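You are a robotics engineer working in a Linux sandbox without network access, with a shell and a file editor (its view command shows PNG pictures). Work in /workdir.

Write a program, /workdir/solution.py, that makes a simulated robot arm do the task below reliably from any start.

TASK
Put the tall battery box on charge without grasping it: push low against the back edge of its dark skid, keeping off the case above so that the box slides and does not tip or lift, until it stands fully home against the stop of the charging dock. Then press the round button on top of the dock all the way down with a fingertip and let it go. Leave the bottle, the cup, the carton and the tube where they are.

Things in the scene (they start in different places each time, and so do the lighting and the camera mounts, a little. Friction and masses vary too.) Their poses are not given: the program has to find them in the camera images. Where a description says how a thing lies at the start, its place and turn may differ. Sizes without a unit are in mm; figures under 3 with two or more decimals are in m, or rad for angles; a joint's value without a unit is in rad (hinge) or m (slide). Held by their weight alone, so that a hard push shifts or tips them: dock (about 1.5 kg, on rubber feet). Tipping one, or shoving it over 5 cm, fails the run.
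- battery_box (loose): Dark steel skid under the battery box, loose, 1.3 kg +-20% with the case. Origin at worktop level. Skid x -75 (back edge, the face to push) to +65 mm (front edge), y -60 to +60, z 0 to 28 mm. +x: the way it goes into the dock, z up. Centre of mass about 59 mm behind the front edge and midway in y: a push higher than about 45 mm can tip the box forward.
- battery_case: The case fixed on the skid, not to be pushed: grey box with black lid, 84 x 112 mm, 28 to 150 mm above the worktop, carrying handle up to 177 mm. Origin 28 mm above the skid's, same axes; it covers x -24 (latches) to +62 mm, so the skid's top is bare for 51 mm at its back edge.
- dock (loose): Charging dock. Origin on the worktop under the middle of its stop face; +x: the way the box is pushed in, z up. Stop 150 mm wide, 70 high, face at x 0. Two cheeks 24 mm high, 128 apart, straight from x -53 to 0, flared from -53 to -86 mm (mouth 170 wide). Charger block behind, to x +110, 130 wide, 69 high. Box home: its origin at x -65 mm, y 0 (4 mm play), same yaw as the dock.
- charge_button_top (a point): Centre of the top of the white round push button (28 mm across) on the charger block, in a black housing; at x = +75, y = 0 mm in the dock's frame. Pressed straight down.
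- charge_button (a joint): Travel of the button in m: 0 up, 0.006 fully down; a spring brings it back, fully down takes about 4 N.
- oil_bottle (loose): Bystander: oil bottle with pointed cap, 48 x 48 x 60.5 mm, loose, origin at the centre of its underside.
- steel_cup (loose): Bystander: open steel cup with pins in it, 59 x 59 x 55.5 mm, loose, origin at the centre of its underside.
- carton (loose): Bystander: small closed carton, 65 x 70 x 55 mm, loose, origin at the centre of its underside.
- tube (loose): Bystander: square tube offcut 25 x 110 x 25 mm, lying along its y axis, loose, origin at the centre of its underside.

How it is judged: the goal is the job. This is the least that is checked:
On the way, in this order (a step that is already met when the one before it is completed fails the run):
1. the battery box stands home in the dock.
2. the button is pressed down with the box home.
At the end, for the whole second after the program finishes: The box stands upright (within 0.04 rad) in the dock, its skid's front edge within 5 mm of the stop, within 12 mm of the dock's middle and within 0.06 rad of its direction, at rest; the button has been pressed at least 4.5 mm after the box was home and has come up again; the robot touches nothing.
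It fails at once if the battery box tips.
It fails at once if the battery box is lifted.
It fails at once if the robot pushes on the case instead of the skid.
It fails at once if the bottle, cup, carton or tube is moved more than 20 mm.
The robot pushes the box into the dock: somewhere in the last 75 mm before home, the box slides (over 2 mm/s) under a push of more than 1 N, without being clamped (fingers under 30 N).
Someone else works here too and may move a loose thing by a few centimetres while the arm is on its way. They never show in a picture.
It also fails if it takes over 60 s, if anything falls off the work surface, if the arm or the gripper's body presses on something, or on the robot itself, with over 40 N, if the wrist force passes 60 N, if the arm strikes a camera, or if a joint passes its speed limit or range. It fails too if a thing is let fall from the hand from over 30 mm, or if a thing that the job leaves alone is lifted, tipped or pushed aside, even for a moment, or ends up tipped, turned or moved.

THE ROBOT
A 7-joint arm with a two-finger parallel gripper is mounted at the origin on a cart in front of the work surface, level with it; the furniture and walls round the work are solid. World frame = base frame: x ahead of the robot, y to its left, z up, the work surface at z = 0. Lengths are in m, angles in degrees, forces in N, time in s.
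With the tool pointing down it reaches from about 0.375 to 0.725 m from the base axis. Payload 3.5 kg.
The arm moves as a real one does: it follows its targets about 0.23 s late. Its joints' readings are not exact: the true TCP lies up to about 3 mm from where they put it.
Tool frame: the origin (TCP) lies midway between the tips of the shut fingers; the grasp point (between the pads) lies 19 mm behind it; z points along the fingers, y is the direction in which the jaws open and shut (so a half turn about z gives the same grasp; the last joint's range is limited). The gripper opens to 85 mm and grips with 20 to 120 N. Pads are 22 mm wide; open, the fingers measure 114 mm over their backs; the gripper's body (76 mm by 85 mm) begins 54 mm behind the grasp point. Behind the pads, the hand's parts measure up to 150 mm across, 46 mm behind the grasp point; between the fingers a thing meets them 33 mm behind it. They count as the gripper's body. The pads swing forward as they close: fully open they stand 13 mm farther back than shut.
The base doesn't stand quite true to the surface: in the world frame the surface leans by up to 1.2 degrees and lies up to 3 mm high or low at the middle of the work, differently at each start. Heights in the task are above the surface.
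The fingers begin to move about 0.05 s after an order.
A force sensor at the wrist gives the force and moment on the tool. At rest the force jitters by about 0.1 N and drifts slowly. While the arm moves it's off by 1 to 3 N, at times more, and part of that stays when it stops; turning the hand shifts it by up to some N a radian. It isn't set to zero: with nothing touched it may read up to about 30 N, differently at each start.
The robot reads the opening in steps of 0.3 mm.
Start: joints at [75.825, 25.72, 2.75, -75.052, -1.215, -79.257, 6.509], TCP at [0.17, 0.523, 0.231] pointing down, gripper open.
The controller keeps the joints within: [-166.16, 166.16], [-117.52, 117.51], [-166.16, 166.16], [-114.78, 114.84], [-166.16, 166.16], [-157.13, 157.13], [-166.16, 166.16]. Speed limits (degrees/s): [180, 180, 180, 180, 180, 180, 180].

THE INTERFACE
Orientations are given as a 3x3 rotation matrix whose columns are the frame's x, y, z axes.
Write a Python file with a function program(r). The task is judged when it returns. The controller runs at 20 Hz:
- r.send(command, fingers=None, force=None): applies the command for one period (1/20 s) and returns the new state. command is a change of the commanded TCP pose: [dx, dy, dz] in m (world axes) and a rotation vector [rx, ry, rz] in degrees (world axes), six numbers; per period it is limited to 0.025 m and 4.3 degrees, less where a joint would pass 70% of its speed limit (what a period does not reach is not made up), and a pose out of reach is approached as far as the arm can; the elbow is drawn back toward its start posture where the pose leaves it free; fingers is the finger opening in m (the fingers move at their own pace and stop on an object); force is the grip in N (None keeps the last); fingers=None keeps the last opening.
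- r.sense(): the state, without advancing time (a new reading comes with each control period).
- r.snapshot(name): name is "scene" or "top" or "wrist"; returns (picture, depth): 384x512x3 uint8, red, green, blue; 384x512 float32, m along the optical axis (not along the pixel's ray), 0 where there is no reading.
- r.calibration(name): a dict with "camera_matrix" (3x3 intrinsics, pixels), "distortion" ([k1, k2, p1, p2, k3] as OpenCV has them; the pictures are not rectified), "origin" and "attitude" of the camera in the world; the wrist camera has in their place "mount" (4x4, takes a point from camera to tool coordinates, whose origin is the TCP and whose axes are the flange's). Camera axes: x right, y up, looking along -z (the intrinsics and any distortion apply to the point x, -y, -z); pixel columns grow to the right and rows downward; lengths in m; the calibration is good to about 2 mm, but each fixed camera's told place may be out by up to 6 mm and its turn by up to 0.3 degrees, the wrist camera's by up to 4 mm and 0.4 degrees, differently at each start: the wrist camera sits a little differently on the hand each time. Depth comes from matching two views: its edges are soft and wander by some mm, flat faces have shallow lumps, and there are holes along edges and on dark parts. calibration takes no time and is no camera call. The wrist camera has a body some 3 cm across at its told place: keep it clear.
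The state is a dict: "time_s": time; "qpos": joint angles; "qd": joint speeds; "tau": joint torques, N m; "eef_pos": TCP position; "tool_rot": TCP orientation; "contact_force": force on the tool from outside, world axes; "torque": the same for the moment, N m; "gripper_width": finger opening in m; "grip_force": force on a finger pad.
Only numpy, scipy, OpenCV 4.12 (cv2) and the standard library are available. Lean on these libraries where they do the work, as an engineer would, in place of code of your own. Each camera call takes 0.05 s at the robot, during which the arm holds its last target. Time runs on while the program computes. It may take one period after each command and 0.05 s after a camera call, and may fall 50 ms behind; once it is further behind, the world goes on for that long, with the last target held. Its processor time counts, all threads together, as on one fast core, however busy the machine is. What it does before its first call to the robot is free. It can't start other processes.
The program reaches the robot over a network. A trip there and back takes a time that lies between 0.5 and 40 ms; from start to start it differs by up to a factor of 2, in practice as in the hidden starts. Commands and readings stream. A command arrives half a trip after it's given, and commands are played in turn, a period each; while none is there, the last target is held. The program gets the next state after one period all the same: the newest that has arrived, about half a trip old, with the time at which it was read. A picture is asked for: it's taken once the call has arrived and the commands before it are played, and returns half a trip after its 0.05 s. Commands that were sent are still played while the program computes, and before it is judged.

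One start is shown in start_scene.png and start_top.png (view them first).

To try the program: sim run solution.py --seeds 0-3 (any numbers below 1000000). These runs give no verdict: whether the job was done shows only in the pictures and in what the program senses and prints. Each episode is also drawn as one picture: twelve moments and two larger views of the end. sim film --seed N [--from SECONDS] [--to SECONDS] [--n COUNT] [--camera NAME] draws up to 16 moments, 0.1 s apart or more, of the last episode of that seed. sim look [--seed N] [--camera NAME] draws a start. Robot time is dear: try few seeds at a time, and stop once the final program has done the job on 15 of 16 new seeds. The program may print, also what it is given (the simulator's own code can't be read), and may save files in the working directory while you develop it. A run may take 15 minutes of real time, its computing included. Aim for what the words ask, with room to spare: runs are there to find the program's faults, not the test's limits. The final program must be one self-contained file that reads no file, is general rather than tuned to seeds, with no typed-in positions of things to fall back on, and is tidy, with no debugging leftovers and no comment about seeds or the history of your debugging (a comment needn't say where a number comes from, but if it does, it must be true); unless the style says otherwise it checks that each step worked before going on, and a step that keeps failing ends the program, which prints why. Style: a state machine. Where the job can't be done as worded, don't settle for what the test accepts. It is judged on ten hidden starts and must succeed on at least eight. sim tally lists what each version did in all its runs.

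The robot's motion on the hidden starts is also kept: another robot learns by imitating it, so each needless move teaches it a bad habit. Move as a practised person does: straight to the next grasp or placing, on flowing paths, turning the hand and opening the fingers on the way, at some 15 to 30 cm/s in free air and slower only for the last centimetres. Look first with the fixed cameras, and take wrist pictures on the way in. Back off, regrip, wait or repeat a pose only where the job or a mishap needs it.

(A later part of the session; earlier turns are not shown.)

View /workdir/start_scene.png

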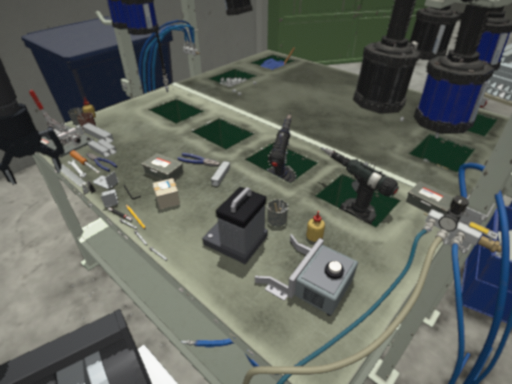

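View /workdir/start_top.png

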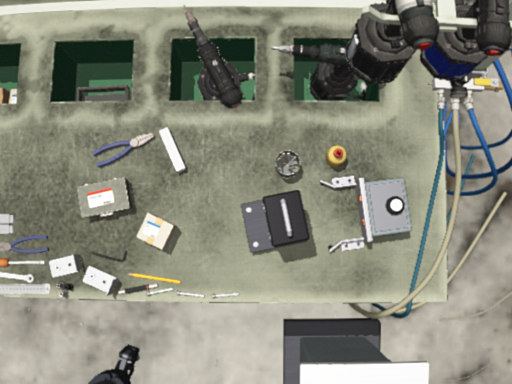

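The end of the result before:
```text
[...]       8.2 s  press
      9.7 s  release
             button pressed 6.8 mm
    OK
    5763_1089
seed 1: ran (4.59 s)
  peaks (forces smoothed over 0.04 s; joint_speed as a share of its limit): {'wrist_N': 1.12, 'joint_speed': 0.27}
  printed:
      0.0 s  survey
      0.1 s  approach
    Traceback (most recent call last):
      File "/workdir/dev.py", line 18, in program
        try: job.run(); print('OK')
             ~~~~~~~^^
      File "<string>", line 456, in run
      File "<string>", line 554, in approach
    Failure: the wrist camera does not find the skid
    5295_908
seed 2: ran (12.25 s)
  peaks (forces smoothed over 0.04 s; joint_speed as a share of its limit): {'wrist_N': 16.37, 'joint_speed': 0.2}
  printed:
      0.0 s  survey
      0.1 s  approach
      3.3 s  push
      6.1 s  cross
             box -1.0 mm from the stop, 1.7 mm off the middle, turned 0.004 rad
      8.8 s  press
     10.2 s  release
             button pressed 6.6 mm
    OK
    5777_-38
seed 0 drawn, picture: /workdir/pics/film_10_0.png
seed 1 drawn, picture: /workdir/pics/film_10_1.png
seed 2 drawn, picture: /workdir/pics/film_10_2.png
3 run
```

```bash
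cd /workdir; python show.py 5763_1089 1; python show.py 5777_-38;python show.py 5295_908; cat > w.py <<'E'
import sys,pickle,numpy as np,cv2
ims=[]
for k in sys.argv[1:]:
    d=pickle.load(open(f'data/r{k}.pkl','rb')); ims+=[p[1][0][...,::-1] for p in d['pics'] if p[0]=='wrist'][:3]
while len(ims)%3: ims.append(ims[0]*0)
cv2.imwrite('pics/a.png',np.vstack([np.hstack(ims[i:i+3]) for i in range(0,len(ims),3)]))
E
python w.py 5295_908 5763_1089 5777_-38
```

View /workdir/pics/a.png

```text
s0 [168.  523.7 230.9]
look 0.05 held [103.  462.8   8.7] box [576.3 282.8 -99.3] dock [ 523.1  108.9 -104.1] front [-116.8   14.7    4.9] [0. 0. 0.] 0.0
look 0.61 held [112.5 426.9   8.1] box [576.5 282.7 -99. ] dock [ 523.2  108.8 -104.1] front [-116.9   15.1    5.1] [0. 0. 0.] 0.0
look 1.16 held [131.6 282.3   5.3] box [576.3 282.8 -99.3] dock [ 523.2  108.8 -104.1] front [-116.9   14.6    4.9] [0. 0. 0.] 0.0
look 1.72 held [136.7 125.9   2.5] box [576.5 282.7 -99. ] dock [ 523.2  108.8 -104.1] front [-116.9   15.1    5.1] [0. 0. 0.] 0.0
register 2.27 held True box [577.  279.3 -99. ] dock [ 523.7  105.4 -104.1] front [-116.9   15.1    5.1] [ 0.5 -3.4  5. ] -0.46
look 2.32 held [123.4   5.4   0.5] box [576.8 279.4 -99.4] dock [ 523.7  105.4 -104.1] front [-116.9   14.5    4.8] [ 0.5 -3.4  5. ] -0.46
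look 2.88 held [110.5  -1.6  -0.7] box [577.  279.1 -99.7] dock [ 523.7  105.4 -104.1] front [-116.7   14.3    4.4] [ 0.5 -3.4  5. ] -0.46
look 3.42 held [88.8 -2.6  0.2] box [ 575.7  276.5 -100.8] dock [ 523.6  105.3 -104.1] front [-113.8   12.5    3.4] [ 0.5 -3.4  5. ] -0.46
look 3.93 held [87.7 -2.2 -0.2] box [ 569.   244.8 -107.5] dock [ 523.6  105.2 -104.1] front [-81.5   6.1  -3.4] [ 0.5 -3.4  5. ] -0.46
look 4.43 held [88.3 -2.5 -0.2] box [ 553.9  213.  -107.1] dock [ 523.5  105.4 -104.1] front [-46.9  -0.2  -3. ] [ 0.5 -3.4  5. ] -0.46
look 4.93 held [88.4 -2.9 -0.6] box [ 543.   182.5 -105.4] dock [ 523.6  105.3 -104.1] front [-14.6  -1.5  -1.3] [ 0.5 -3.4  5. ] -0.46
approach 0.1 [ 1.5 -0.4 -0.   0. ] [168.  523.7 230.9] [-1.5  0.4  0. ] [ 0.  -0.1  0.1] 85
approach 0.15 [ 2.9 -0.7 -0.   0.1] [168.  523.7 231. ] [-4.4  1.1  0.1] [ 0.   0.1 -0.1] 80
approach 0.2 [ 4.3 -1.1 -0.1  0.1] [168.  523.8 231. ] [-8.7  2.3  0.2] [-0.6  0.2 -0.1] 73
approach 0.25 [ 5.8 -1.5 -0.1  0.1] [168.3 523.8 231.2] [-14.3   3.8   0.4] [-0.1 -0.1 -0.3] 70
approach 0.3 [ 7.3 -1.9 -0.1  0.1] [169.3 523.7 231.4] [-20.5   5.5   0.8] [-1.6  0.3  0.3] 70
approach 0.35 [ 8.7 -2.2 -0.2  0.2] [173.  522.7 231.8] [-25.6   6.8   1.4] [-0.7  1.5  0.7] 70
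approach 0.4 [10.2 -2.6 -0.2  0.2] [177.9 521.5 232.4] [-30.8   8.2   2.2] [-1.5  0.   0.8] 70
approach 0.45 [11.6 -3.  -0.3  0.2] [184.  520.  232.7] [-36.3   9.7   2.8] [-0.4  0.3  0.9] 70
approach 0.5 [13.1 -3.4 -0.4  0.3] [191.4 518.2 232.5] [-42.   11.3   3. ] [-0.8  0.2  0.4] 70
approach 0.55 [19.6 -5.1 -0.6  0.4] [199.9 516.1 232.3] [-53.1  14.2   3.4] [-0.9  0.8 -1.4] 70
approach 0.66 [21.7 -5.6 -0.8  0.5] [223.3 510.4 231.8] [-51.4  14.1   3.6] [-0.7  0.8  0.1] 70
approach 0.71 [13.  -3.4 -0.6  0.3] [234.7 507.3 231.5] [-53.   14.4   3.9] [-1.9 -0.6  0.5] 70
approach 0.76 [13.  -3.4 -0.6  0.3] [245.9 504.6 231.2] [-54.9  15.2   4.2] [-2.7 -1.4  1.1] 70
approach 0.81 [13.  -3.4 -0.7  0.3] [257.6 501.9 230.7] [-56.2  15.9   4.5] [-2.3 -0.1 -0.3] 70
approach 0.86 [13.  -3.4 -0.8  0.3] [270.4 498.6 230.2] [-56.4  16.    4.8] [ 0.2 -1.6 -0.2] 70
approach 0.91 [13.  -3.4 -0.8  0.3] [283.3 495.3 229.7] [-56.5  16.1   5. ] [-0.9 -0.6 -1.2] 70
approach 0.96 [13.  -3.5 -0.9  0.3] [296.4 491.8 229.1] [-56.4  16.1   5.3] [-1.8 -0.7 -0.5] 70
approach 1.01 [13.  -3.5 -1.   0.3] [309.7 488.1 228.5] [-56.1  15.8   5.7] [ 0.3  0.6 -0.6] 70
approach 1.06 [13.  -3.5 -1.1  0.3] [323.1 484.4 227.8] [-55.8  15.7   6.1] [-0.7  1.1  0.1] 70
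approach 1.11 [19.5 -5.2 -1.8  0.4] [336.1 481.  227.1] [-62.2  17.5   7.1] [-0.4  0.8 -0.3] 70
approach 1.21 [19.5 -5.3 -2.   0.3] [363.  473.9 225.2] [-54.8  15.7   7.3] [ 0.8  1.9 -0.6] 70
approach 1.26 [13.  -3.5 -1.5  0.2] [376.1 469.8 224.2] [-54.7  15.1   7.8] [-1.3  0.1 -0.1] 70
approach 1.31 [12.9 -3.6 -1.7  0.2] [389.1 466.1 223.2] [-54.6  15.    8.5] [-2.7  0.7 -0.7] 70
approach 1.36 [12.9 -3.6 -1.8  0.3] [401.8 462.8 222. ] [-54.8  15.3   9.1] [-0.8  2.4 -1.2] 70
approach 1.41 [12.9 -3.6 -2.   0.3] [414.4 459.7 220.7] [-55.1  15.8   9.8] [-1.1  1.4 -0.7] 70
approach 1.46 [12.8 -3.6 -2.2  0.3] [426.8 456.7 219.2] [-55.5  16.4  10.6] [-0.8 -0.2 -0.8] 70
approach 1.51 [12.8 -3.7 -2.5  0.3] [439.5 453.4 217.6] [-55.5  16.8  11.4] [-0.   0.8 -0.6] 70
approach 1.56 [12.7 -3.7 -2.8  0.3] [452.6 449.7 215.8] [-55.1  16.8  12.4] [-1.9  1.   0.4] 70
approach 1.61 [12.6 -3.7 -3.1  0.3] [465.6 446.1 213.9] [-54.8  16.9  13.6] [-0.9  1.9  1. ] 70
approach 1.66 [18.6 -5.7 -5.5  0.4] [478.4 442.5 211.7] [-60.6  19.   16.9] [-0.6  0.2  0.8] 70
approach 1.77 [18.7 -6.  -7.1  0.5] [506.9 434.3 205.8] [-50.8  16.9  18.1] [-1.   2.5 -1.2] 70
approach 1.82 [ 9.7 -3.3 -4.7  0.2] [519.1 429.7 202.9] [-48.3  15.6  19.9] [-1.4  0.5 -0.9] 70
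approach 1.87 [ 8.4 -3.  -5.1  0.2] [531.4 425.6 199.8] [-44.4  14.5  21.9] [-0.3 -0.   0.3] 70
approach 1.92 [ 7.  -2.7 -5.4  0.2] [543.1 421.6 195.9] [-39.7  13.3  23.4] [0.3 0.3 0.7] 70
approach 1.97 [ 5.5 -2.4 -5.7  0.1] [554.1 417.6 191.6] [-34.2  11.7  24.8] [ 0.5 -1.  -0.2] 70
approach 2.02 [ 3.8 -2.  -5.9  0.1] [563.8 414.1 186.9] [-28.4  10.2  25.9] [-0.7  0.   0.3] 70
approach 2.07 [ 2.3 -1.6 -5.9  0.1] [572.3 410.8 181.8] [-22.1   8.5  26.8] [-0.6 -0.6 -0.4] 70
approach 2.12 [ 0.8 -1.3 -6.2  0. ] [579.5 407.6 176.4] [-15.8   6.6  27.6] [-1.2 -0.1  1. ] 70
approach 2.17 [-0.2 -1.3 -7.8  0. ] [584.8 404.6 170.7] [-10.3   4.9  29.7] [-1.4 -0.2 -0.4] 70
approach 2.22 [ -0.4  -2.5 -15.    0. ] [589.  402.7 164.6] [-5.7  5.5 38.6] [-2.3 -1.1 -0.3] 70
approach 2.37 [  0.   -6.2 -22.6   0.2] [595.4 399.9 144.4] [ 0.7  8.9 41.1] [-1.8  0.2 -1. ] 70
approach 2.42 [ -0.2  -2.2 -12.8  -0. ] [596.3 399.  138.2] [ 1.7 10.2 47.6] [-0.8  0.6  1. ] 70
approach 2.47 [ -0.2  -1.8 -12.5  -0. ] [596.7 398.  130. ] [ 2.3 11.  52. ] [-1.1  0.7  0.9] 70
approach 2.52 [ -0.1  -1.4 -11.7  -0. ] [596.5 396.9 119.9] [ 2.3 11.3 53.6] [-2.1 -0.2  0.1] 70
approach 2.57 [ -0.1  -0.9 -10.8  -0. ] [596.  395.9 108.8] [ 1.9 11.2 53.3] [-1.6  0.5  0.8] 70
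approach 2.62 [-0.1 -0.5 -9.9 -0. ] [596.  394.   97.4] [ 1.9  9.9 51.7] [-1.5  0.1 -0.2] 70
approach 2.67 [-0.  -0.2 -8.9 -0. ] [596.1 392.   86. ] [ 2.1  8.  49.3] [-1.3  0.3 -0.4] 70
approach 2.72 [-0.1 -0.7 -7.9 -0. ] [596.2 390.4  75. ] [ 2.3  7.1 46.2] [-0.8  1.8 -1.6] 70
approach 2.77 [-0.2 -1.5 -6.8 -0. ] [596.1 389.1  64.5] [ 2.4  7.4 42.4] [-0.2  1.8 -1.5] 70
approach 2.82 [-0.6 -3.6 -7.7 -0. ] [595.9 388.2  54.7] [ 2.8 10.  40.3] [-1.1  0.7 -0.3] 70
approach 2.92 [-0.5 -5.7 -4.6 -0.2] [595.2 385.4  36. ] [ 2.6 12.8 26.3] [-0.2  0.  -0.9] 70
approach 2.98 [-0.4 -3.2 -0.9 -0.1] [594.9 383.8  29.6] [ 2.7 14.4 20.7] [-1.   0.4 -0.3] 70
approach 3.02 [-0.3 -2.3 -0.2 -0. ] [594.5 381.6  24.2] [ 2.7 14.6 15.5] [-1.4 -0.4  0.8] 70
approach 3.08 [ 0.  -0.1  0.  -0. ] [594.3 378.6  19.7] [ 2.4 11.7 11.1] [-1.3  1.3  0.5] 70
push 3.12 [ 1.  -2.4 -0.  -0.7] [594.  375.3  15.8] [ 1.1 10.8  7.2] [-1.3  0.2 -0.8] 70
push 3.17 [ 0.9 -2.7 -0.  -0.7] [593.7 372.3  12.7] [-0.1 10.4  4.1] [-1.6  0.  -0.8] 70
push 3.23 [ 0.8 -2.9 -0.  -0.7] [593.6 369.7  10.3] [-1.  10.8  1.7] [-1.4 -0.6  0.1] 70
push 3.27 [ 0.7 -3.2 -0.  -0.8] [593.8 367.2   8.8] [-1.5 11.4  0.3] [-1.2  0.3  0.1] 70
push 3.33 [ 0.6 -3.4 -0.  -0.8] [594.6 365.6   8.6] [-1.4 13.2  0.2] [ 0.5  2.5 -0.2] 70
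push 3.38 [ 0.9 -5.5 -0.1 -1.2] [595.2 363.1   8.6] [-1.7 16.3  0.2] [-0.5  2.4  0.1] 70
push 3.48 [-0.  -5.3 -0.1 -0.9] [596.4 356.7   8.5] [-0.5 15.3  0.2] [-1.   3.2  0.1] 70
push 3.52 [-0.3 -3.5 -0.  -0.5] [597.1 353.2   8.5] [ 0.5 15.2  0.2] [ 0.1  2.9 -0.3] 70
push 3.58 [-0.2 -3.5 -0.  -0.6] [597.6 349.8   8.5] [ 1.2 15.3  0.2] [ 0.   2.4 -0.2] 70
push 3.62 [-0.3 -3.5 -0.  -0.5] [597.8 346.2   8.4] [ 1.8 15.2  0.2] [-0.6  2.1 -1.5] 70
push 3.67 [-0.4 -3.5 -0.  -0.5] [598.  342.6   8.4] [ 2.3 15.   0.2] [-0.8  2.2 -0.6] 70
push 3.73 [-0.6 -3.4 -0.  -0.4] [598.  339.    8.4] [ 2.9 14.8  0.3] [-0.6  2.3 -0.9] 70
push 3.77 [-0.7 -3.4 -0.  -0.4] [597.9 335.4   8.4] [ 3.5 14.7  0.3] [ 0.5  1.8 -0.8] 70
push 3.83 [-0.8 -3.4 -0.  -0.4] [597.6 331.9   8.3] [ 4.  14.5  0.3] [ 1.3  2.1 -1.1] 70
push 3.88 [-2.2 -4.8 -0.1 -0.1] [597.3 328.4   8.3] [ 5.8 15.8  0.3] [ 1.1  2.7 -1.4] 70
push 3.98 [-4.  -4.8 -0.   0.7] [595.8 320.8   8.3] [ 8.4 13.   0.3] [-0.2  2.  -1.3] 70
push 4.03 [-2.2 -2.9 -0.   0.4] [594.9 317.7   8.3] [ 9.8 12.8  0.4] [ 0.7  2.6 -1.4] 70
push 4.08 [-2.2 -3.  -0.   0.4] [593.5 314.8   8.3] [10.5 12.9  0.4] [ 1.5  1.5 -2.1] 70
push 4.13 [-2.1 -3.  -0.   0.4] [591.7 311.8   8.2] [10.8 12.9  0.4] [ 1.1  0.4 -2.3] 70
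push 4.18 [-1.9 -3.1 -0.   0.3] [589.8 308.8   8.3] [10.8 12.9  0.4] [ 1.1  1.1 -2.1] 70
push 4.23 [-1.8 -3.1 -0.   0.3] [587.8 305.8   8.3] [10.6 13.1  0.5] [ 0.9  1.3 -1.7] 70
push 4.28 [-1.7 -3.1 -0.   0.3] [585.8 302.8   8.3] [10.3 13.2  0.6] [ 0.7  2.2 -2.2] 70
push 4.33 [-1.6 -3.2 -0.   0.3] [583.8 299.8   8.3] [ 9.9 13.4  0.6] [ 0.1  2.2 -2.3] 70
push 4.38 [-2.3 -4.8 -0.1  0.4] [581.9 296.8   8.3] [10.2 15.1  0.6] [-0.6  2.8 -2.4] 70
push 4.48 [-2.  -4.9 -0.1  0.3] [578.3 290.3   8.2] [ 8.6 13.5  0.6] [-0.   2.5 -2.2] 70
push 4.53 [-1.2 -3.1 -0.   0.2] [576.8 287.2   8.2] [ 8.3 13.5  0.6] [ 0.8  2.8 -2.4] 70
push 4.58 [-1.1 -2.9 -0.   0.2] [575.3 284.2   8.2] [ 7.9 13.5  0.6] [ 0.6  2.2 -2.1] 70
push 4.63 [-0.9 -2.5 -0.   0.1] [573.8 281.1   8.2] [ 7.3 12.9  0.6] [ 0.5  2.6 -2. ] 70
push 4.68 [-0.7 -2.2 -0.   0.1] [572.5 278.    8.1] [ 6.7 11.9  0.6] [-0.3  1.1 -1.3] 70
push 4.73 [-0.6 -1.9 -0.   0.1] [571.3 274.9   8.1] [ 6.1 10.7  0.6] [ 0.4  1.8 -1.3] 70
push 4.78 [-0.5 -1.6 -0.   0. ] [570.2 272.1   8. ] [5.5 9.5 0.6] [-0.4  1.7 -1.9] 70
push 4.83 [-0.4 -1.4 -0.   0. ] [569.3 269.5   8. ] [5.  8.3 0.6] [ 0.1  2.  -2. ] 70
push 4.88 [-0.5 -1.8 -0.   0. ] [568.5 267.3   8. ] [4.8 7.9 0.6] [ 0.2  1.8 -1.3] 70
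push 4.98 [-0.3 -1.3 -0.   0. ] [567.2 263.5   8. ] [3.7 5.3 0.5] [ 0.4  2.  -1.2] 70
push 5.03 [-0.2 -0.6 -0.   0. ] [566.7 262.    7.9] [3.4 4.5 0.5] [ 0.2  2.  -1.4] 70
push 5.08 [-0.1 -0.6 -0.   0. ] [566.2 260.7   7.9] [3.1 3.8 0.5] [ 0.   2.2 -1.6] 70
push 5.13 [-0.1 -0.6 -0.   0. ] [565.9 259.6   7.9] [2.9 3.3 0.5] [-0.7  2.1 -1.6] 70
push 5.18 [-0.1 -0.6 -0.   0. ] [565.6 258.7   7.9] [2.8 2.9 0.5] [-0.3  1.7 -1.1] 70
push 5.23 [-0.1 -0.6 -0.   0. ] [565.3 257.9   7.9] [2.7 2.7 0.5] [ 0.1  2.1 -0.7] 70
push 5.28 [-0.1 -0.6 -0.   0. ] [565.1 257.1   7.9] [2.6 2.5 0.5] [ 0.2  2.2 -0.9] 70
push 5.33 [-0.1 -0.6 -0.   0. ] [564.9 256.5   7.9] [2.5 2.4 0.5] [-0.   2.6 -1. ] 70
push 5.38 [-0.1 -0.6 -0.   0. ] [564.7 255.8   7.8] [2.5 2.4 0.5] [-0.1  2.9 -0.5] 70
push 5.43 [-0.1 -0.6 -0.   0. ] [564.6 255.2   7.8] [2.5 2.3 0.5] [-0.1  2.5 -0.5] 70
push 5.48 [-0.1 -0.6 -0.   0. ] [564.4 254.5   7.8] [2.4 2.3 0.5] [-0.2  2.4 -0.3] 70
push 5.53 [-0.1 -0.6 -0.   0. ] [564.3 253.9   7.8] [2.4 2.2 0.5] [ 0.1  2.4 -0.3] 70
push 5.58 [-0.1 -0.6 -0.   0. ] [564.1 253.3   7.8] [2.4 2.2 0.5] [-0.2  2.6 -0.1] 70
push 5.63 [-0.1 -0.6 -0.   0. ] [564.  253.1   7.8] [2.5 2.6 0.5] [ 0.   5.1 -1. ] 70
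cross 5.68 [0.9 3.3 0.6 0. ] [563.8 253.    7.8] [ 1.4 -0.8 -0.1] [ 0.1  6.4 -0.3] 70
cross 5.73 [ 0.8  3.3  2.1 -0. ] [563.7 253.    7.8] [ 0.4 -4.2 -2.2] [ 0.5  6.6 -1.7] 70
cross 5.78 [0.8 3.2 4.  0. ] [563.7 253.    7.8] [-0.4 -7.3 -6.3] [ 0.2  6.6 -2. ] 70
cross 5.83 [0.7 2.8 6.  0. ] [563.7 253.    8. ] [ -1.1 -10.1 -12.1] [ 1.  6. -6.] 70
cross 5.88 [0.6 2.3 7.8 0. ] [563.7 253.2   9.4] [ -1.7 -12.3 -18.6] [-0.5  2.  -2.6] 70
cross 5.93 [0.5 1.9 9.5 0. ] [564.4 253.3  11.9] [ -1.5 -14.  -25.6] [ 0.2 -0.  -0.2] 70
cross 5.98 [ 0.4  1.4 11.1 -0. ] [565.5 254.6  16.1] [ -0.8 -14.1 -32.5] [-0.   0.5 -0.1] 70
cross 6.03 [ 0.3  1.  12.7  0. ] [566.7 256.7  21.9] [  0.2 -13.1 -39.4] [-0.2  0.  -0.4] 70
cross 6.08 [ 0.1  0.6 13.5  0. ] [567.7 258.8  29.2] [  1.1 -11.4 -45.5] [-0.5  1.  -1.1] 70
cross 6.13 [ 0.   0.2 13.5  0. ] [568.2 261.   37.9] [  1.5  -9.4 -50.3] [-1.4 -0.2 -0.6] 70
cross 6.18 [-0.  -0.1 13.5 -0. ] [568.4 263.2  48. ] [  1.7  -7.1 -53.7] [-1.  -0.1  0.6] 70
cross 6.23 [-0.1 -0.3 13.5  0. ] [568.3 265.6  59.2] [  1.7  -4.5 -56.1] [-2.3  0.3 -0.1] 70
cross 6.28 [-0.2 -0.6 13.5  0. ] [568.6 266.6  71.1] [  2.2  -2.7 -57.6] [-2.3 -0.1  0. ] 70
cross 6.33 [-0.4 -1.5 13.4  0. ] [568.9 267.2  83.6] [  2.9  -0.7 -58.5] [-1.8 -0.9  1. ] 70
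cross 6.38 [-0.7 -2.6 13.2  0. ] [568.7 267.9  96.4] [  3.4   2.7 -58.9] [-0.9 -0.1 -0.1] 70
cross 6.43 [-1.  -3.9 12.8  0. ] [568.5 268.  109.4] [  4.2   6.7 -58.7] [-1.5  0.3 -1. ] 70
cross 6.48 [-1.3 -4.9 11.4  0. ] [568.3 267.2 122.5] [  5.2  10.9 -57. ] [-1.9 -0.3 -0.2] 70
cross 6.53 [-1.5 -5.9 10.2  0. ] [567.9 265.6 135.6] [  6.4  15.1 -54.1] [-2.3 -0.7  0.2] 70
cross 6.58 [-1.8 -7.   9.1  0. ] [567.3 262.8 148.3] [  7.6  19.4 -50.5] [-1.8 -0.5 -0.3] 70
cross 6.63 [-2.1 -8.   8.   0. ] [566.5 259.  160.4] [  8.9  23.6 -46.4] [-0.8  0.5 -0. ] 70
cross 6.68 [-2.4 -9.1  7.1  0. ] [565.4 254.3 171.8] [ 10.2  28.  -42.1] [1.4 0.1 1.1] 70
cross 6.73 [ -2.7 -10.4   6.1   0. ] [563.9 249.  182.1] [ 11.3  33.1 -37.8] [-1.  -0.3  0.6] 70
cross 6.78 [ -3.  -11.8   5.1   0. ] [562.1 243.3 191.7] [ 12.5  39.1 -33.4] [-1.5 -0.2 -0.7] 70
cross 6.83 [ -3.2 -12.5   3.9   0. ] [560.8 236.3 201. ] [ 14.5  44.7 -27.9] [0.4 0.  1.1] 70
cross 6.88 [ -3.3 -12.8   2.7   0. ] [558.9 227.6 209. ] [ 15.8  48.7 -22.6] [0.6 0.6 2.4] 70
cross 6.93 [ -3.3 -13.    1.6   0. ] [556.4 217.6 215.6] [ 16.7  51.7 -17.7] [-0.7  0.8  1.4] 70
cross 6.98 [ -3.4 -13.    0.8   0. ] [553.8 206.7 221.1] [ 17.5  53.9 -13. ] [-0.3  0.6  0.9] 70
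cross 7.03 [ -3.4 -13.1  -0.    0. ] [550.9 195.1 225.5] [18.  55.4 -8.5] [ 0.4 -0.6  0.9] 70
cross 7.08 [ -3.4 -13.   -1.    0. ] [547.6 182.8 228.8] [18.  56.1 -4.2] [-0.3  0.6  0.9] 70
cross 7.13 [ -3.3 -12.9  -2.1   0. ] [544.2 170.3 231.2] [17.9 56.5  0.3] [-1.5  0.8  1.8] 70
cross 7.18 [ -3.2 -12.5  -3.5   0. ] [541.  157.6 232.6] [18.  56.4  5.2] [-1.2  1.1  1.3] 70
cross 7.23 [ -2.9 -11.2  -4.6   0. ] [537.9 144.9 233. ] [17.7 54.9 10.1] [-0.8  2.  -0.1] 70
cross 7.28 [ -2.6 -10.1  -5.7   0. ] [534.7 132.2 232.2] [17.2 52.2 15. ] [-0.6 -0.1 -0.2] 70
cross 7.33 [-2.3 -9.  -6.7  0. ] [531.6 119.8 230.4] [16.4 48.9 20. ] [-0.1 -0.5  0.3] 70
cross 7.38 [-2.1 -8.1 -7.9  0. ] [528.5 108.  227.5] [15.4 45.2 24.9] [-0.9  0.4  0.8] 70
cross 7.43 [-1.9 -7.2 -9.1  0. ] [525.6  96.8 223.4] [14.4 41.2 29.9] [-1.1  1.   0.5] 70
cross 7.48 [ -1.6  -6.2 -10.2   0. ] [522.9  86.3 218.2] [13.2 36.8 34.9] [-0.9  0.8  0.3] 70
cross 7.53 [-1.1 -4.4 -9.4  0. ] [520.4  76.4 211.9] [11.9 31.4 37.9] [-0.5  0.8  0.2] 70
cross 7.58 [-0.8 -3.1 -8.2  0. ] [518.1  67.2 204.5] [10.4 25.3 38.8] [ 0.5  0.  -0.6] 70
cross 7.63 [-0.5 -2.1 -6.8  0. ] [516.   59.4 196.7] [ 8.8 19.6 37.7] [-1.3 -0.4 -0.9] 70
cross 7.68 [-0.5 -2.  -7.9  0. ] [513.9  53.5 189.4] [ 7.3 15.7 38.2] [-2.1 -0.2  0.4] 70
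cross 7.79 [ -0.8  -3.1 -12.7   0.1] [510.9  44.  173.5] [ 5.   9.3 35.1] [-0.8  0.5 -0.2] 70
cross 7.84 [-0.3 -1.3 -8.2  0. ] [510.1  41.1 167.2] [ 4.6  7.7 37. ] [-0.2  0.4  0.6] 64
cross 7.89 [-0.2 -0.8 -7.1  0. ] [509.6  38.7 160.4] [ 4.3  6.1 37.3] [0.  0.9 0.8] 57
cross 7.94 [-0.1 -0.5 -6.2  0. ] [509.   36.6 153. ] [ 3.8  4.6 36.1] [-1.3  0.5  0.9] 50
cross 7.99 [-0.1 -0.3 -5.2  0. ] [508.4  35.  145.5] [ 3.4  3.2 33.8] [-2.1 -0.7 -0.4] 42
cross 8.04 [-0.  -0.2 -4.2  0. ] [508.   33.6 138.3] [ 3.   2.  30.9] [-0.9  0.3 -0.7] 34
cross 8.09 [-0.  -0.1 -3.2  0. ] [507.6  32.6 131.7] [ 2.6  1.  27.4] [-1.   0.6  0.3] 27
cross 8.14 [-0.  -0.  -2.2  0. ] [507.4  31.8 125.6] [ 2.4  0.3 23.5] [-1.7 -0.3 -0.1] 19
cross 8.19 [-0.  -0.  -1.1  0. ] [507.4  31.4 120. ] [ 2.4 -0.1 19. ] [-0.8  0.8  0. ] 12
cross 8.24 [-0.  -0.  -0.7  0. ] [507.2  31.2 115.1] [ 2.2 -0.3 14.8] [-0.6  0.1  0. ] 4
press 8.29 [ 0.   0.  -0.6  0. ] [507.   31.2 111.1] [ 2.1 -0.2 11.4] [-0.1  0.  -0.5] 0
press 8.34 [ 0.   0.  -0.6  0. ] [506.9  31.4 108. ] [ 1.9 -0.   8.9] [-1.  -0.5  0.7] 0
press 8.39 [ 0.   0.  -0.6  0. ] [506.8  31.9 105.7] [1.8 0.4 7.2] [-0.9 -0.1  0.3] 0
press 8.44 [ 0.   0.  -0.6  0. ] [506.8  31.7 103.8] [1.8 0.3 5.9] [-1.2 -0.3 -0. ] 0
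press 8.49 [ 0.   0.  -0.6  0. ] [506.8  31.4 102.4] [ 1.8 -0.   5.1] [-0.7  0.4  0.2] 0
press 8.54 [ 0.   0.  -0.6  0. ] [506.7  31.1 101.2] [ 1.8 -0.3  4.5] [-0.5  0.4 -0.2] 0
press 8.59 [ 0.   0.  -0.6  0. ] [506.7  30.8 100.2] [ 1.8 -0.6  4.1] [-0.7  0.2 -0.4] 0
press 8.64 [ 0.   0.  -0.6  0. ] [506.7  30.6  99.3] [ 1.7 -0.9  3.8] [-0.9 -0.5 -0.1] 0
press 8.69 [ 0.   0.  -0.6  0. ] [506.7  30.4  98.5] [ 1.7 -1.1  3.6] [-0.9 -0.1 -0. ] 0
press 8.74 [ 0.   0.  -0.6  0. ] [506.7  30.4  97.8] [ 1.7 -1.   3.5] [-0.4  0.2  0.2] 0
press 8.79 [ 0.   0.  -0.6  0. ] [506.7  30.6  97. ] [ 1.7 -0.9  3.3] [-0.3  0.2 -0. ] 0
press 8.84 [ 0.   0.  -0.6  0. ] [506.7  30.7  96.4] [ 1.7 -0.8  3.2] [-0.9  0.4 -0.1] 0
press 8.89 [ 0.   0.  -0.6  0. ] [506.7  30.8  95.7] [ 1.7 -0.7  3.2] [-0.9  0.1  0. ] 0
press 8.94 [ 0.   0.  -0.6  0. ] [506.7  30.8  95. ] [ 1.7 -0.6  3.1] [-1.1 -0.1 -0. ] 0
press 8.99 [ 0.   0.  -0.6  0. ] [506.7  30.9  94.4] [ 1.7 -0.6  3.1] [-0.9 -0.2  0.5] 0
press 9.04 [ 0.   0.  -0.6  0. ] [506.7  31.   93.8] [ 1.7 -0.5  3.1] [-1.  -0.2  0.3] 0
press 9.09 [ 0.   0.  -0.6  0. ] [506.7  31.   93.1] [ 1.7 -0.4  3. ] [-1.2 -0.2  0.3] 0
press 9.14 [ 0.   0.  -0.6  0. ] [506.7  31.1  92.5] [ 1.7 -0.4  3. ] [-0.6  0.2  0.3] 0
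press 9.19 [ 0.   0.  -0.6  0. ] [506.7  31.   91.9] [ 1.7 -0.5  3. ] [-0.8 -0.2  1.2] 0
press 9.24 [ 0.   0.  -0.6  0. ] [506.7  31.   91.4] [ 1.7 -0.4  3.1] [-1.   0.4  1.4] 0
press 9.29 [ 0.   0.  -0.6  0. ] [506.7  31.   90.9] [ 1.7 -0.4  3.1] [-0.8  0.3  1.6] 0
press 9.34 [ 0.   0.  -0.6  0. ] [506.7  31.   90.3] [ 1.7 -0.4  3.2] [-0.8  0.7  2. ] 0
press 9.39 [ 0.   0.  -0.6  0. ] [506.7  31.   89.7] [ 1.7 -0.4  3.2] [-1.5  0.6  2.3] 0
press 9.44 [ 0.   0.  -0.6  0. ] [506.7  31.   89.1] [ 1.7 -0.4  3.2] [-1.7  0.8  2.8] 0
press 9.49 [ 0.   0.  -0.6  0. ] [506.7  31.   88.5] [ 1.8 -0.4  3.2] [-1.6  0.6  2.6] 0
press 9.54 [ 0.   0.  -0.6  0. ] [506.7  31.   87.9] [ 1.8 -0.4  3.2] [-1.3  0.6  2.5] 0
press 9.59 [ 0.   0.  -0.6  0. ] [506.7  31.   87.3] [ 1.8 -0.4  3.2] [-1.4  0.7  3.5] 0
press 9.64 [ 0.   0.  -0.6  0. ] [506.7  31.   86.7] [ 1.8 -0.4  3.2] [-1.3  0.3  3.7] 0
press 9.69 [ 0.   0.  -0.6  0. ] [506.7  31.   86.1] [ 1.8 -0.4  3.2] [-1.7  0.7  3.8] 0
press 9.74 [ 0.   0.  -0.6  0. ] [506.8  31.   85.7] [ 1.8 -0.4  3.4] [-3.8  1.1 10.7] 0
follow 9.79 [-0.   0.   3.5  0. ] [506.8  31.   85.6] [ 1.9 -0.5 -0.2] [-5.2  1.5 15.5] 0
follow 9.84 [0. 0. 5. 0.] [506.9  31.   85.6] [ 1.9 -0.5 -5.2] [-5.7  1.3 17. ] 0
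follow 9.89 [0.  0.  6.5 0. ] [506.9  31.   85.6] [  1.9  -0.5 -11.8] [-6.1  1.3 17.1] 0
follow 9.94 [ 0. -0.  8.  0.] [506.7  31.   85.8] [  1.7  -0.4 -19.5] [-1.1  1.5  8.1] 0
follow 9.99 [0.  0.  6.9 0. ] [506.7  31.   87.1] [  1.7  -0.4 -25.1] [-1.4  1.5  1.6] 0
follow 10.04 [0.  0.  5.9 0. ] [506.6  31.   90.7] [  1.7  -0.5 -27.4] [0.2 1.8 0.3] 0
follow 10.09 [0.  0.  4.9 0. ] [506.3  30.8  95.8] [  1.4  -0.7 -27.1] [-0.3  0.3 -0.3] 0
follow 10.14 [0.  0.  3.9 0. ] [506.4  30.7 101.7] [  1.4  -0.8 -25.1] [-0.4  0.9 -1.2] 0
follow 10.19 [0.  0.  2.9 0. ] [506.7  30.7 107.6] [  1.7  -0.8 -22. ] [-1.2  1.4  0.3] 0
follow 10.24 [0.  0.  1.9 0. ] [506.9  30.8 113.2] [  1.9  -0.7 -18.3] [-1.9  1.3  0.7] 0
follow 10.29 [0.  0.  0.8 0. ] [507.   30.8 118.1] [  2.   -0.7 -14.2] [-0.7 -0.1  0.5] 0
release 10.34 [0. 0. 0. 0.] [507.1  30.8 122.2] [  2.1  -0.6 -10.1] [-0.9 -0.2 -0.3] 0
release 10.39 [0. 0. 0. 0.] [507.   30.9 125.4] [ 2.1 -0.6 -6.9] [-0.7  0.6 -0.2] 0
release 10.44 [0. 0. 0. 0.] [507.   30.9 127.7] [ 2.  -0.6 -4.6] [-0.9  1.   0.2] 0
release 10.49 [0. 0. 0. 0.] [506.9  30.9 129.3] [ 1.9 -0.6 -3. ] [-0.6 -0.  -0. ] 0
s0 [168.5 523.5 230.9]
look 0.05 held [196.7 494.5  -3.2] box [ 577.7  183.3 -111.2] dock [ 533.8   -3.8 -101.8] front [-128.    -6.    -9.4] [0. 0. 0.] 0.0
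look 0.61 held [193.9 459.9  -3.1] box [ 577.5  183.4 -111.1] dock [ 533.7   -3.9 -101.8] front [-128.2   -5.9   -9.3] [0. 0. 0.] 0.0
look 1.16 held [170.5 325.7  -2.3] box [ 577.5  183.4 -111.2] dock [ 533.6   -3.9 -101.8] front [-128.2   -5.8   -9.5] [0. 0. 0.] 0.0
look 1.72 held [148.3 179.3  -1.1] box [ 577.7  183.3 -111.1] dock [ 533.7   -3.9 -101.8] front [-128.1   -5.6   -9.3] [0. 0. 0.] 0.0
look 2.27 held [128.7  40.6  -0.1] box [ 577.7  183.3 -111. ] dock [ 533.7   -3.8 -101.9] front [-128.    -5.7   -9.1] [0. 0. 0.] 0.0
register 2.52 held True box [ 577.3  177.4 -111. ] dock [ 533.2   -9.7 -101.9] front [-128.    -5.7   -9.1] [-0.5 -5.9 -4.8] -0.69
look 2.77 held [122.    1.3   0.2] box [ 577.4  177.3 -110.9] dock [ 533.3   -9.7 -101.9] front [-127.9   -5.5   -9. ] [-0.5 -5.9 -4.8] -0.69
look 3.33 held [102.1  -0.5  -0.5] box [ 577.3  177.  -111. ] dock [ 533.3   -9.7 -101.9] front [-127.6   -5.8   -9.1] [-0.5 -5.9 -4.8] -0.69
look 3.88 held [89.9 -0.2  0. ] box [ 571.9  161.3 -107.1] dock [ 533.4   -9.8 -101.9] front [-110.7   -3.6   -5.2] [-0.5 -5.9 -4.8] -0.69
look 4.44 held [89.4 -0.1 -0.3] box [ 562.5  126.  -102.9] dock [ 533.4   -9.8 -101.9] front [-73.9  -0.6  -1. ] [-0.5 -5.9 -4.8] -0.69
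look 4.94 held [89.9 -0.1 -0.9] box [ 555.    90.5 -102.8] dock [ 533.3   -9.8 -101.8] front [-37.7  -0.5  -1. ] [-0.5 -5.9 -4.8] -0.69
look 5.44 held [90.1 -0.6 -0.2] box [ 548.6   63.  -102.1] dock [ 533.2   -9.9 -101.8] front [-9.5 -0.1 -0.2] [-0.5 -5.9 -4.8] -0.69
s0 [166.3 523.8 228.8]
look 0.06 held [107.6 416.1  29.2] box [529.5 293.9 -78.6] dock [576.7  90.9 -76.8] front [-143.5   -1.5   -1.8] [0. 0. 0.] 0.0
look 0.62 held [127.  376.7  26.5] box [529.5 294.1 -78.6] dock [576.8  90.9 -76.8] front [-143.7   -1.7   -1.8] [0. 0. 0.] 0.0
look 1.18 held [167.5 207.5  15.1] box [529.5 293.9 -78.6] dock [576.8  90.9 -76.8] front [-143.5   -1.7   -1.8] [0. 0. 0.] 0.0
look 1.73 held [141.1  41.7   3.6] box [529.5 294.1 -78.6] dock [576.8  90.9 -76.8] front [-143.7   -1.7   -1.8] [0. 0. 0.] 0.0
register 1.94 held False box [529.5 294.1 -78.6] dock [576.8  90.9 -76.8] front [-143.7   -1.7   -1.8] [0. 0. 0.] 0.0
look 2.0 held [121.2   2.7   1. ] box [529.5 293.9 -78.6] dock [576.8  90.9 -76.8] front [-143.5   -1.7   -1.8] [0. 0. 0.] 0.0
register 2.16 held False box [529.5 293.9 -78.6] dock [576.8  90.9 -76.8] front [-143.5   -1.7   -1.8] [0. 0. 0.] 0.0
look 2.22 held [115.6  -3.2   0.2] box [529.5 294.1 -78.6] dock [576.8  90.9 -76.8] front [-143.7   -1.7   -1.8] [0. 0. 0.] 0.0
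register 2.38 held False box [529.5 294.1 -78.6] dock [576.8  90.9 -76.8] front [-143.7   -1.7   -1.8] [0. 0. 0.] 0.0
look 2.43 held [111.4  -2.9  -0.1] box [529.5 294.1 -78.6] dock [576.8  90.9 -76.8] front [-143.7   -1.7   -1.8] [0. 0. 0.] 0.0
register 2.6 held False box [529.5 294.1 -78.6] dock [576.8  90.9 -76.8] front [-143.7   -1.7   -1.8] [0. 0. 0.] 0.0
look 2.65 held [108.2  -2.7   0. ] box [529.5 293.9 -78.6] dock [576.8  90.9 -76.8] front [-143.5   -1.7   -1.8] [0. 0. 0.] 0.0
register 2.81 held False box [529.5 293.9 -78.6] dock [576.8  90.9 -76.8] front [-143.5   -1.7   -1.8] [0. 0. 0.] 0.0
look 2.86 held [107.2  -3.    0.1] box [529.5 294.1 -78.6] dock [576.8  90.9 -76.8] front [-143.7   -1.7   -1.8] [0. 0. 0.] 0.0
register 3.02 held False box [529.5 294.1 -78.6] dock [576.8  90.9 -76.8] front [-143.7   -1.7   -1.8] [0. 0. 0.] 0.0
look 3.08 held [106.8  -3.    0.1] box [529.5 294.1 -78.6] dock [576.8  90.9 -76.8] front [-143.7   -1.7   -1.8] [0. 0. 0.] 0.0
register 3.23 held False box [529.5 294.1 -78.6] dock [576.8  90.9 -76.8] front [-143.7   -1.7   -1.8] [0. 0. 0.] 0.0
```

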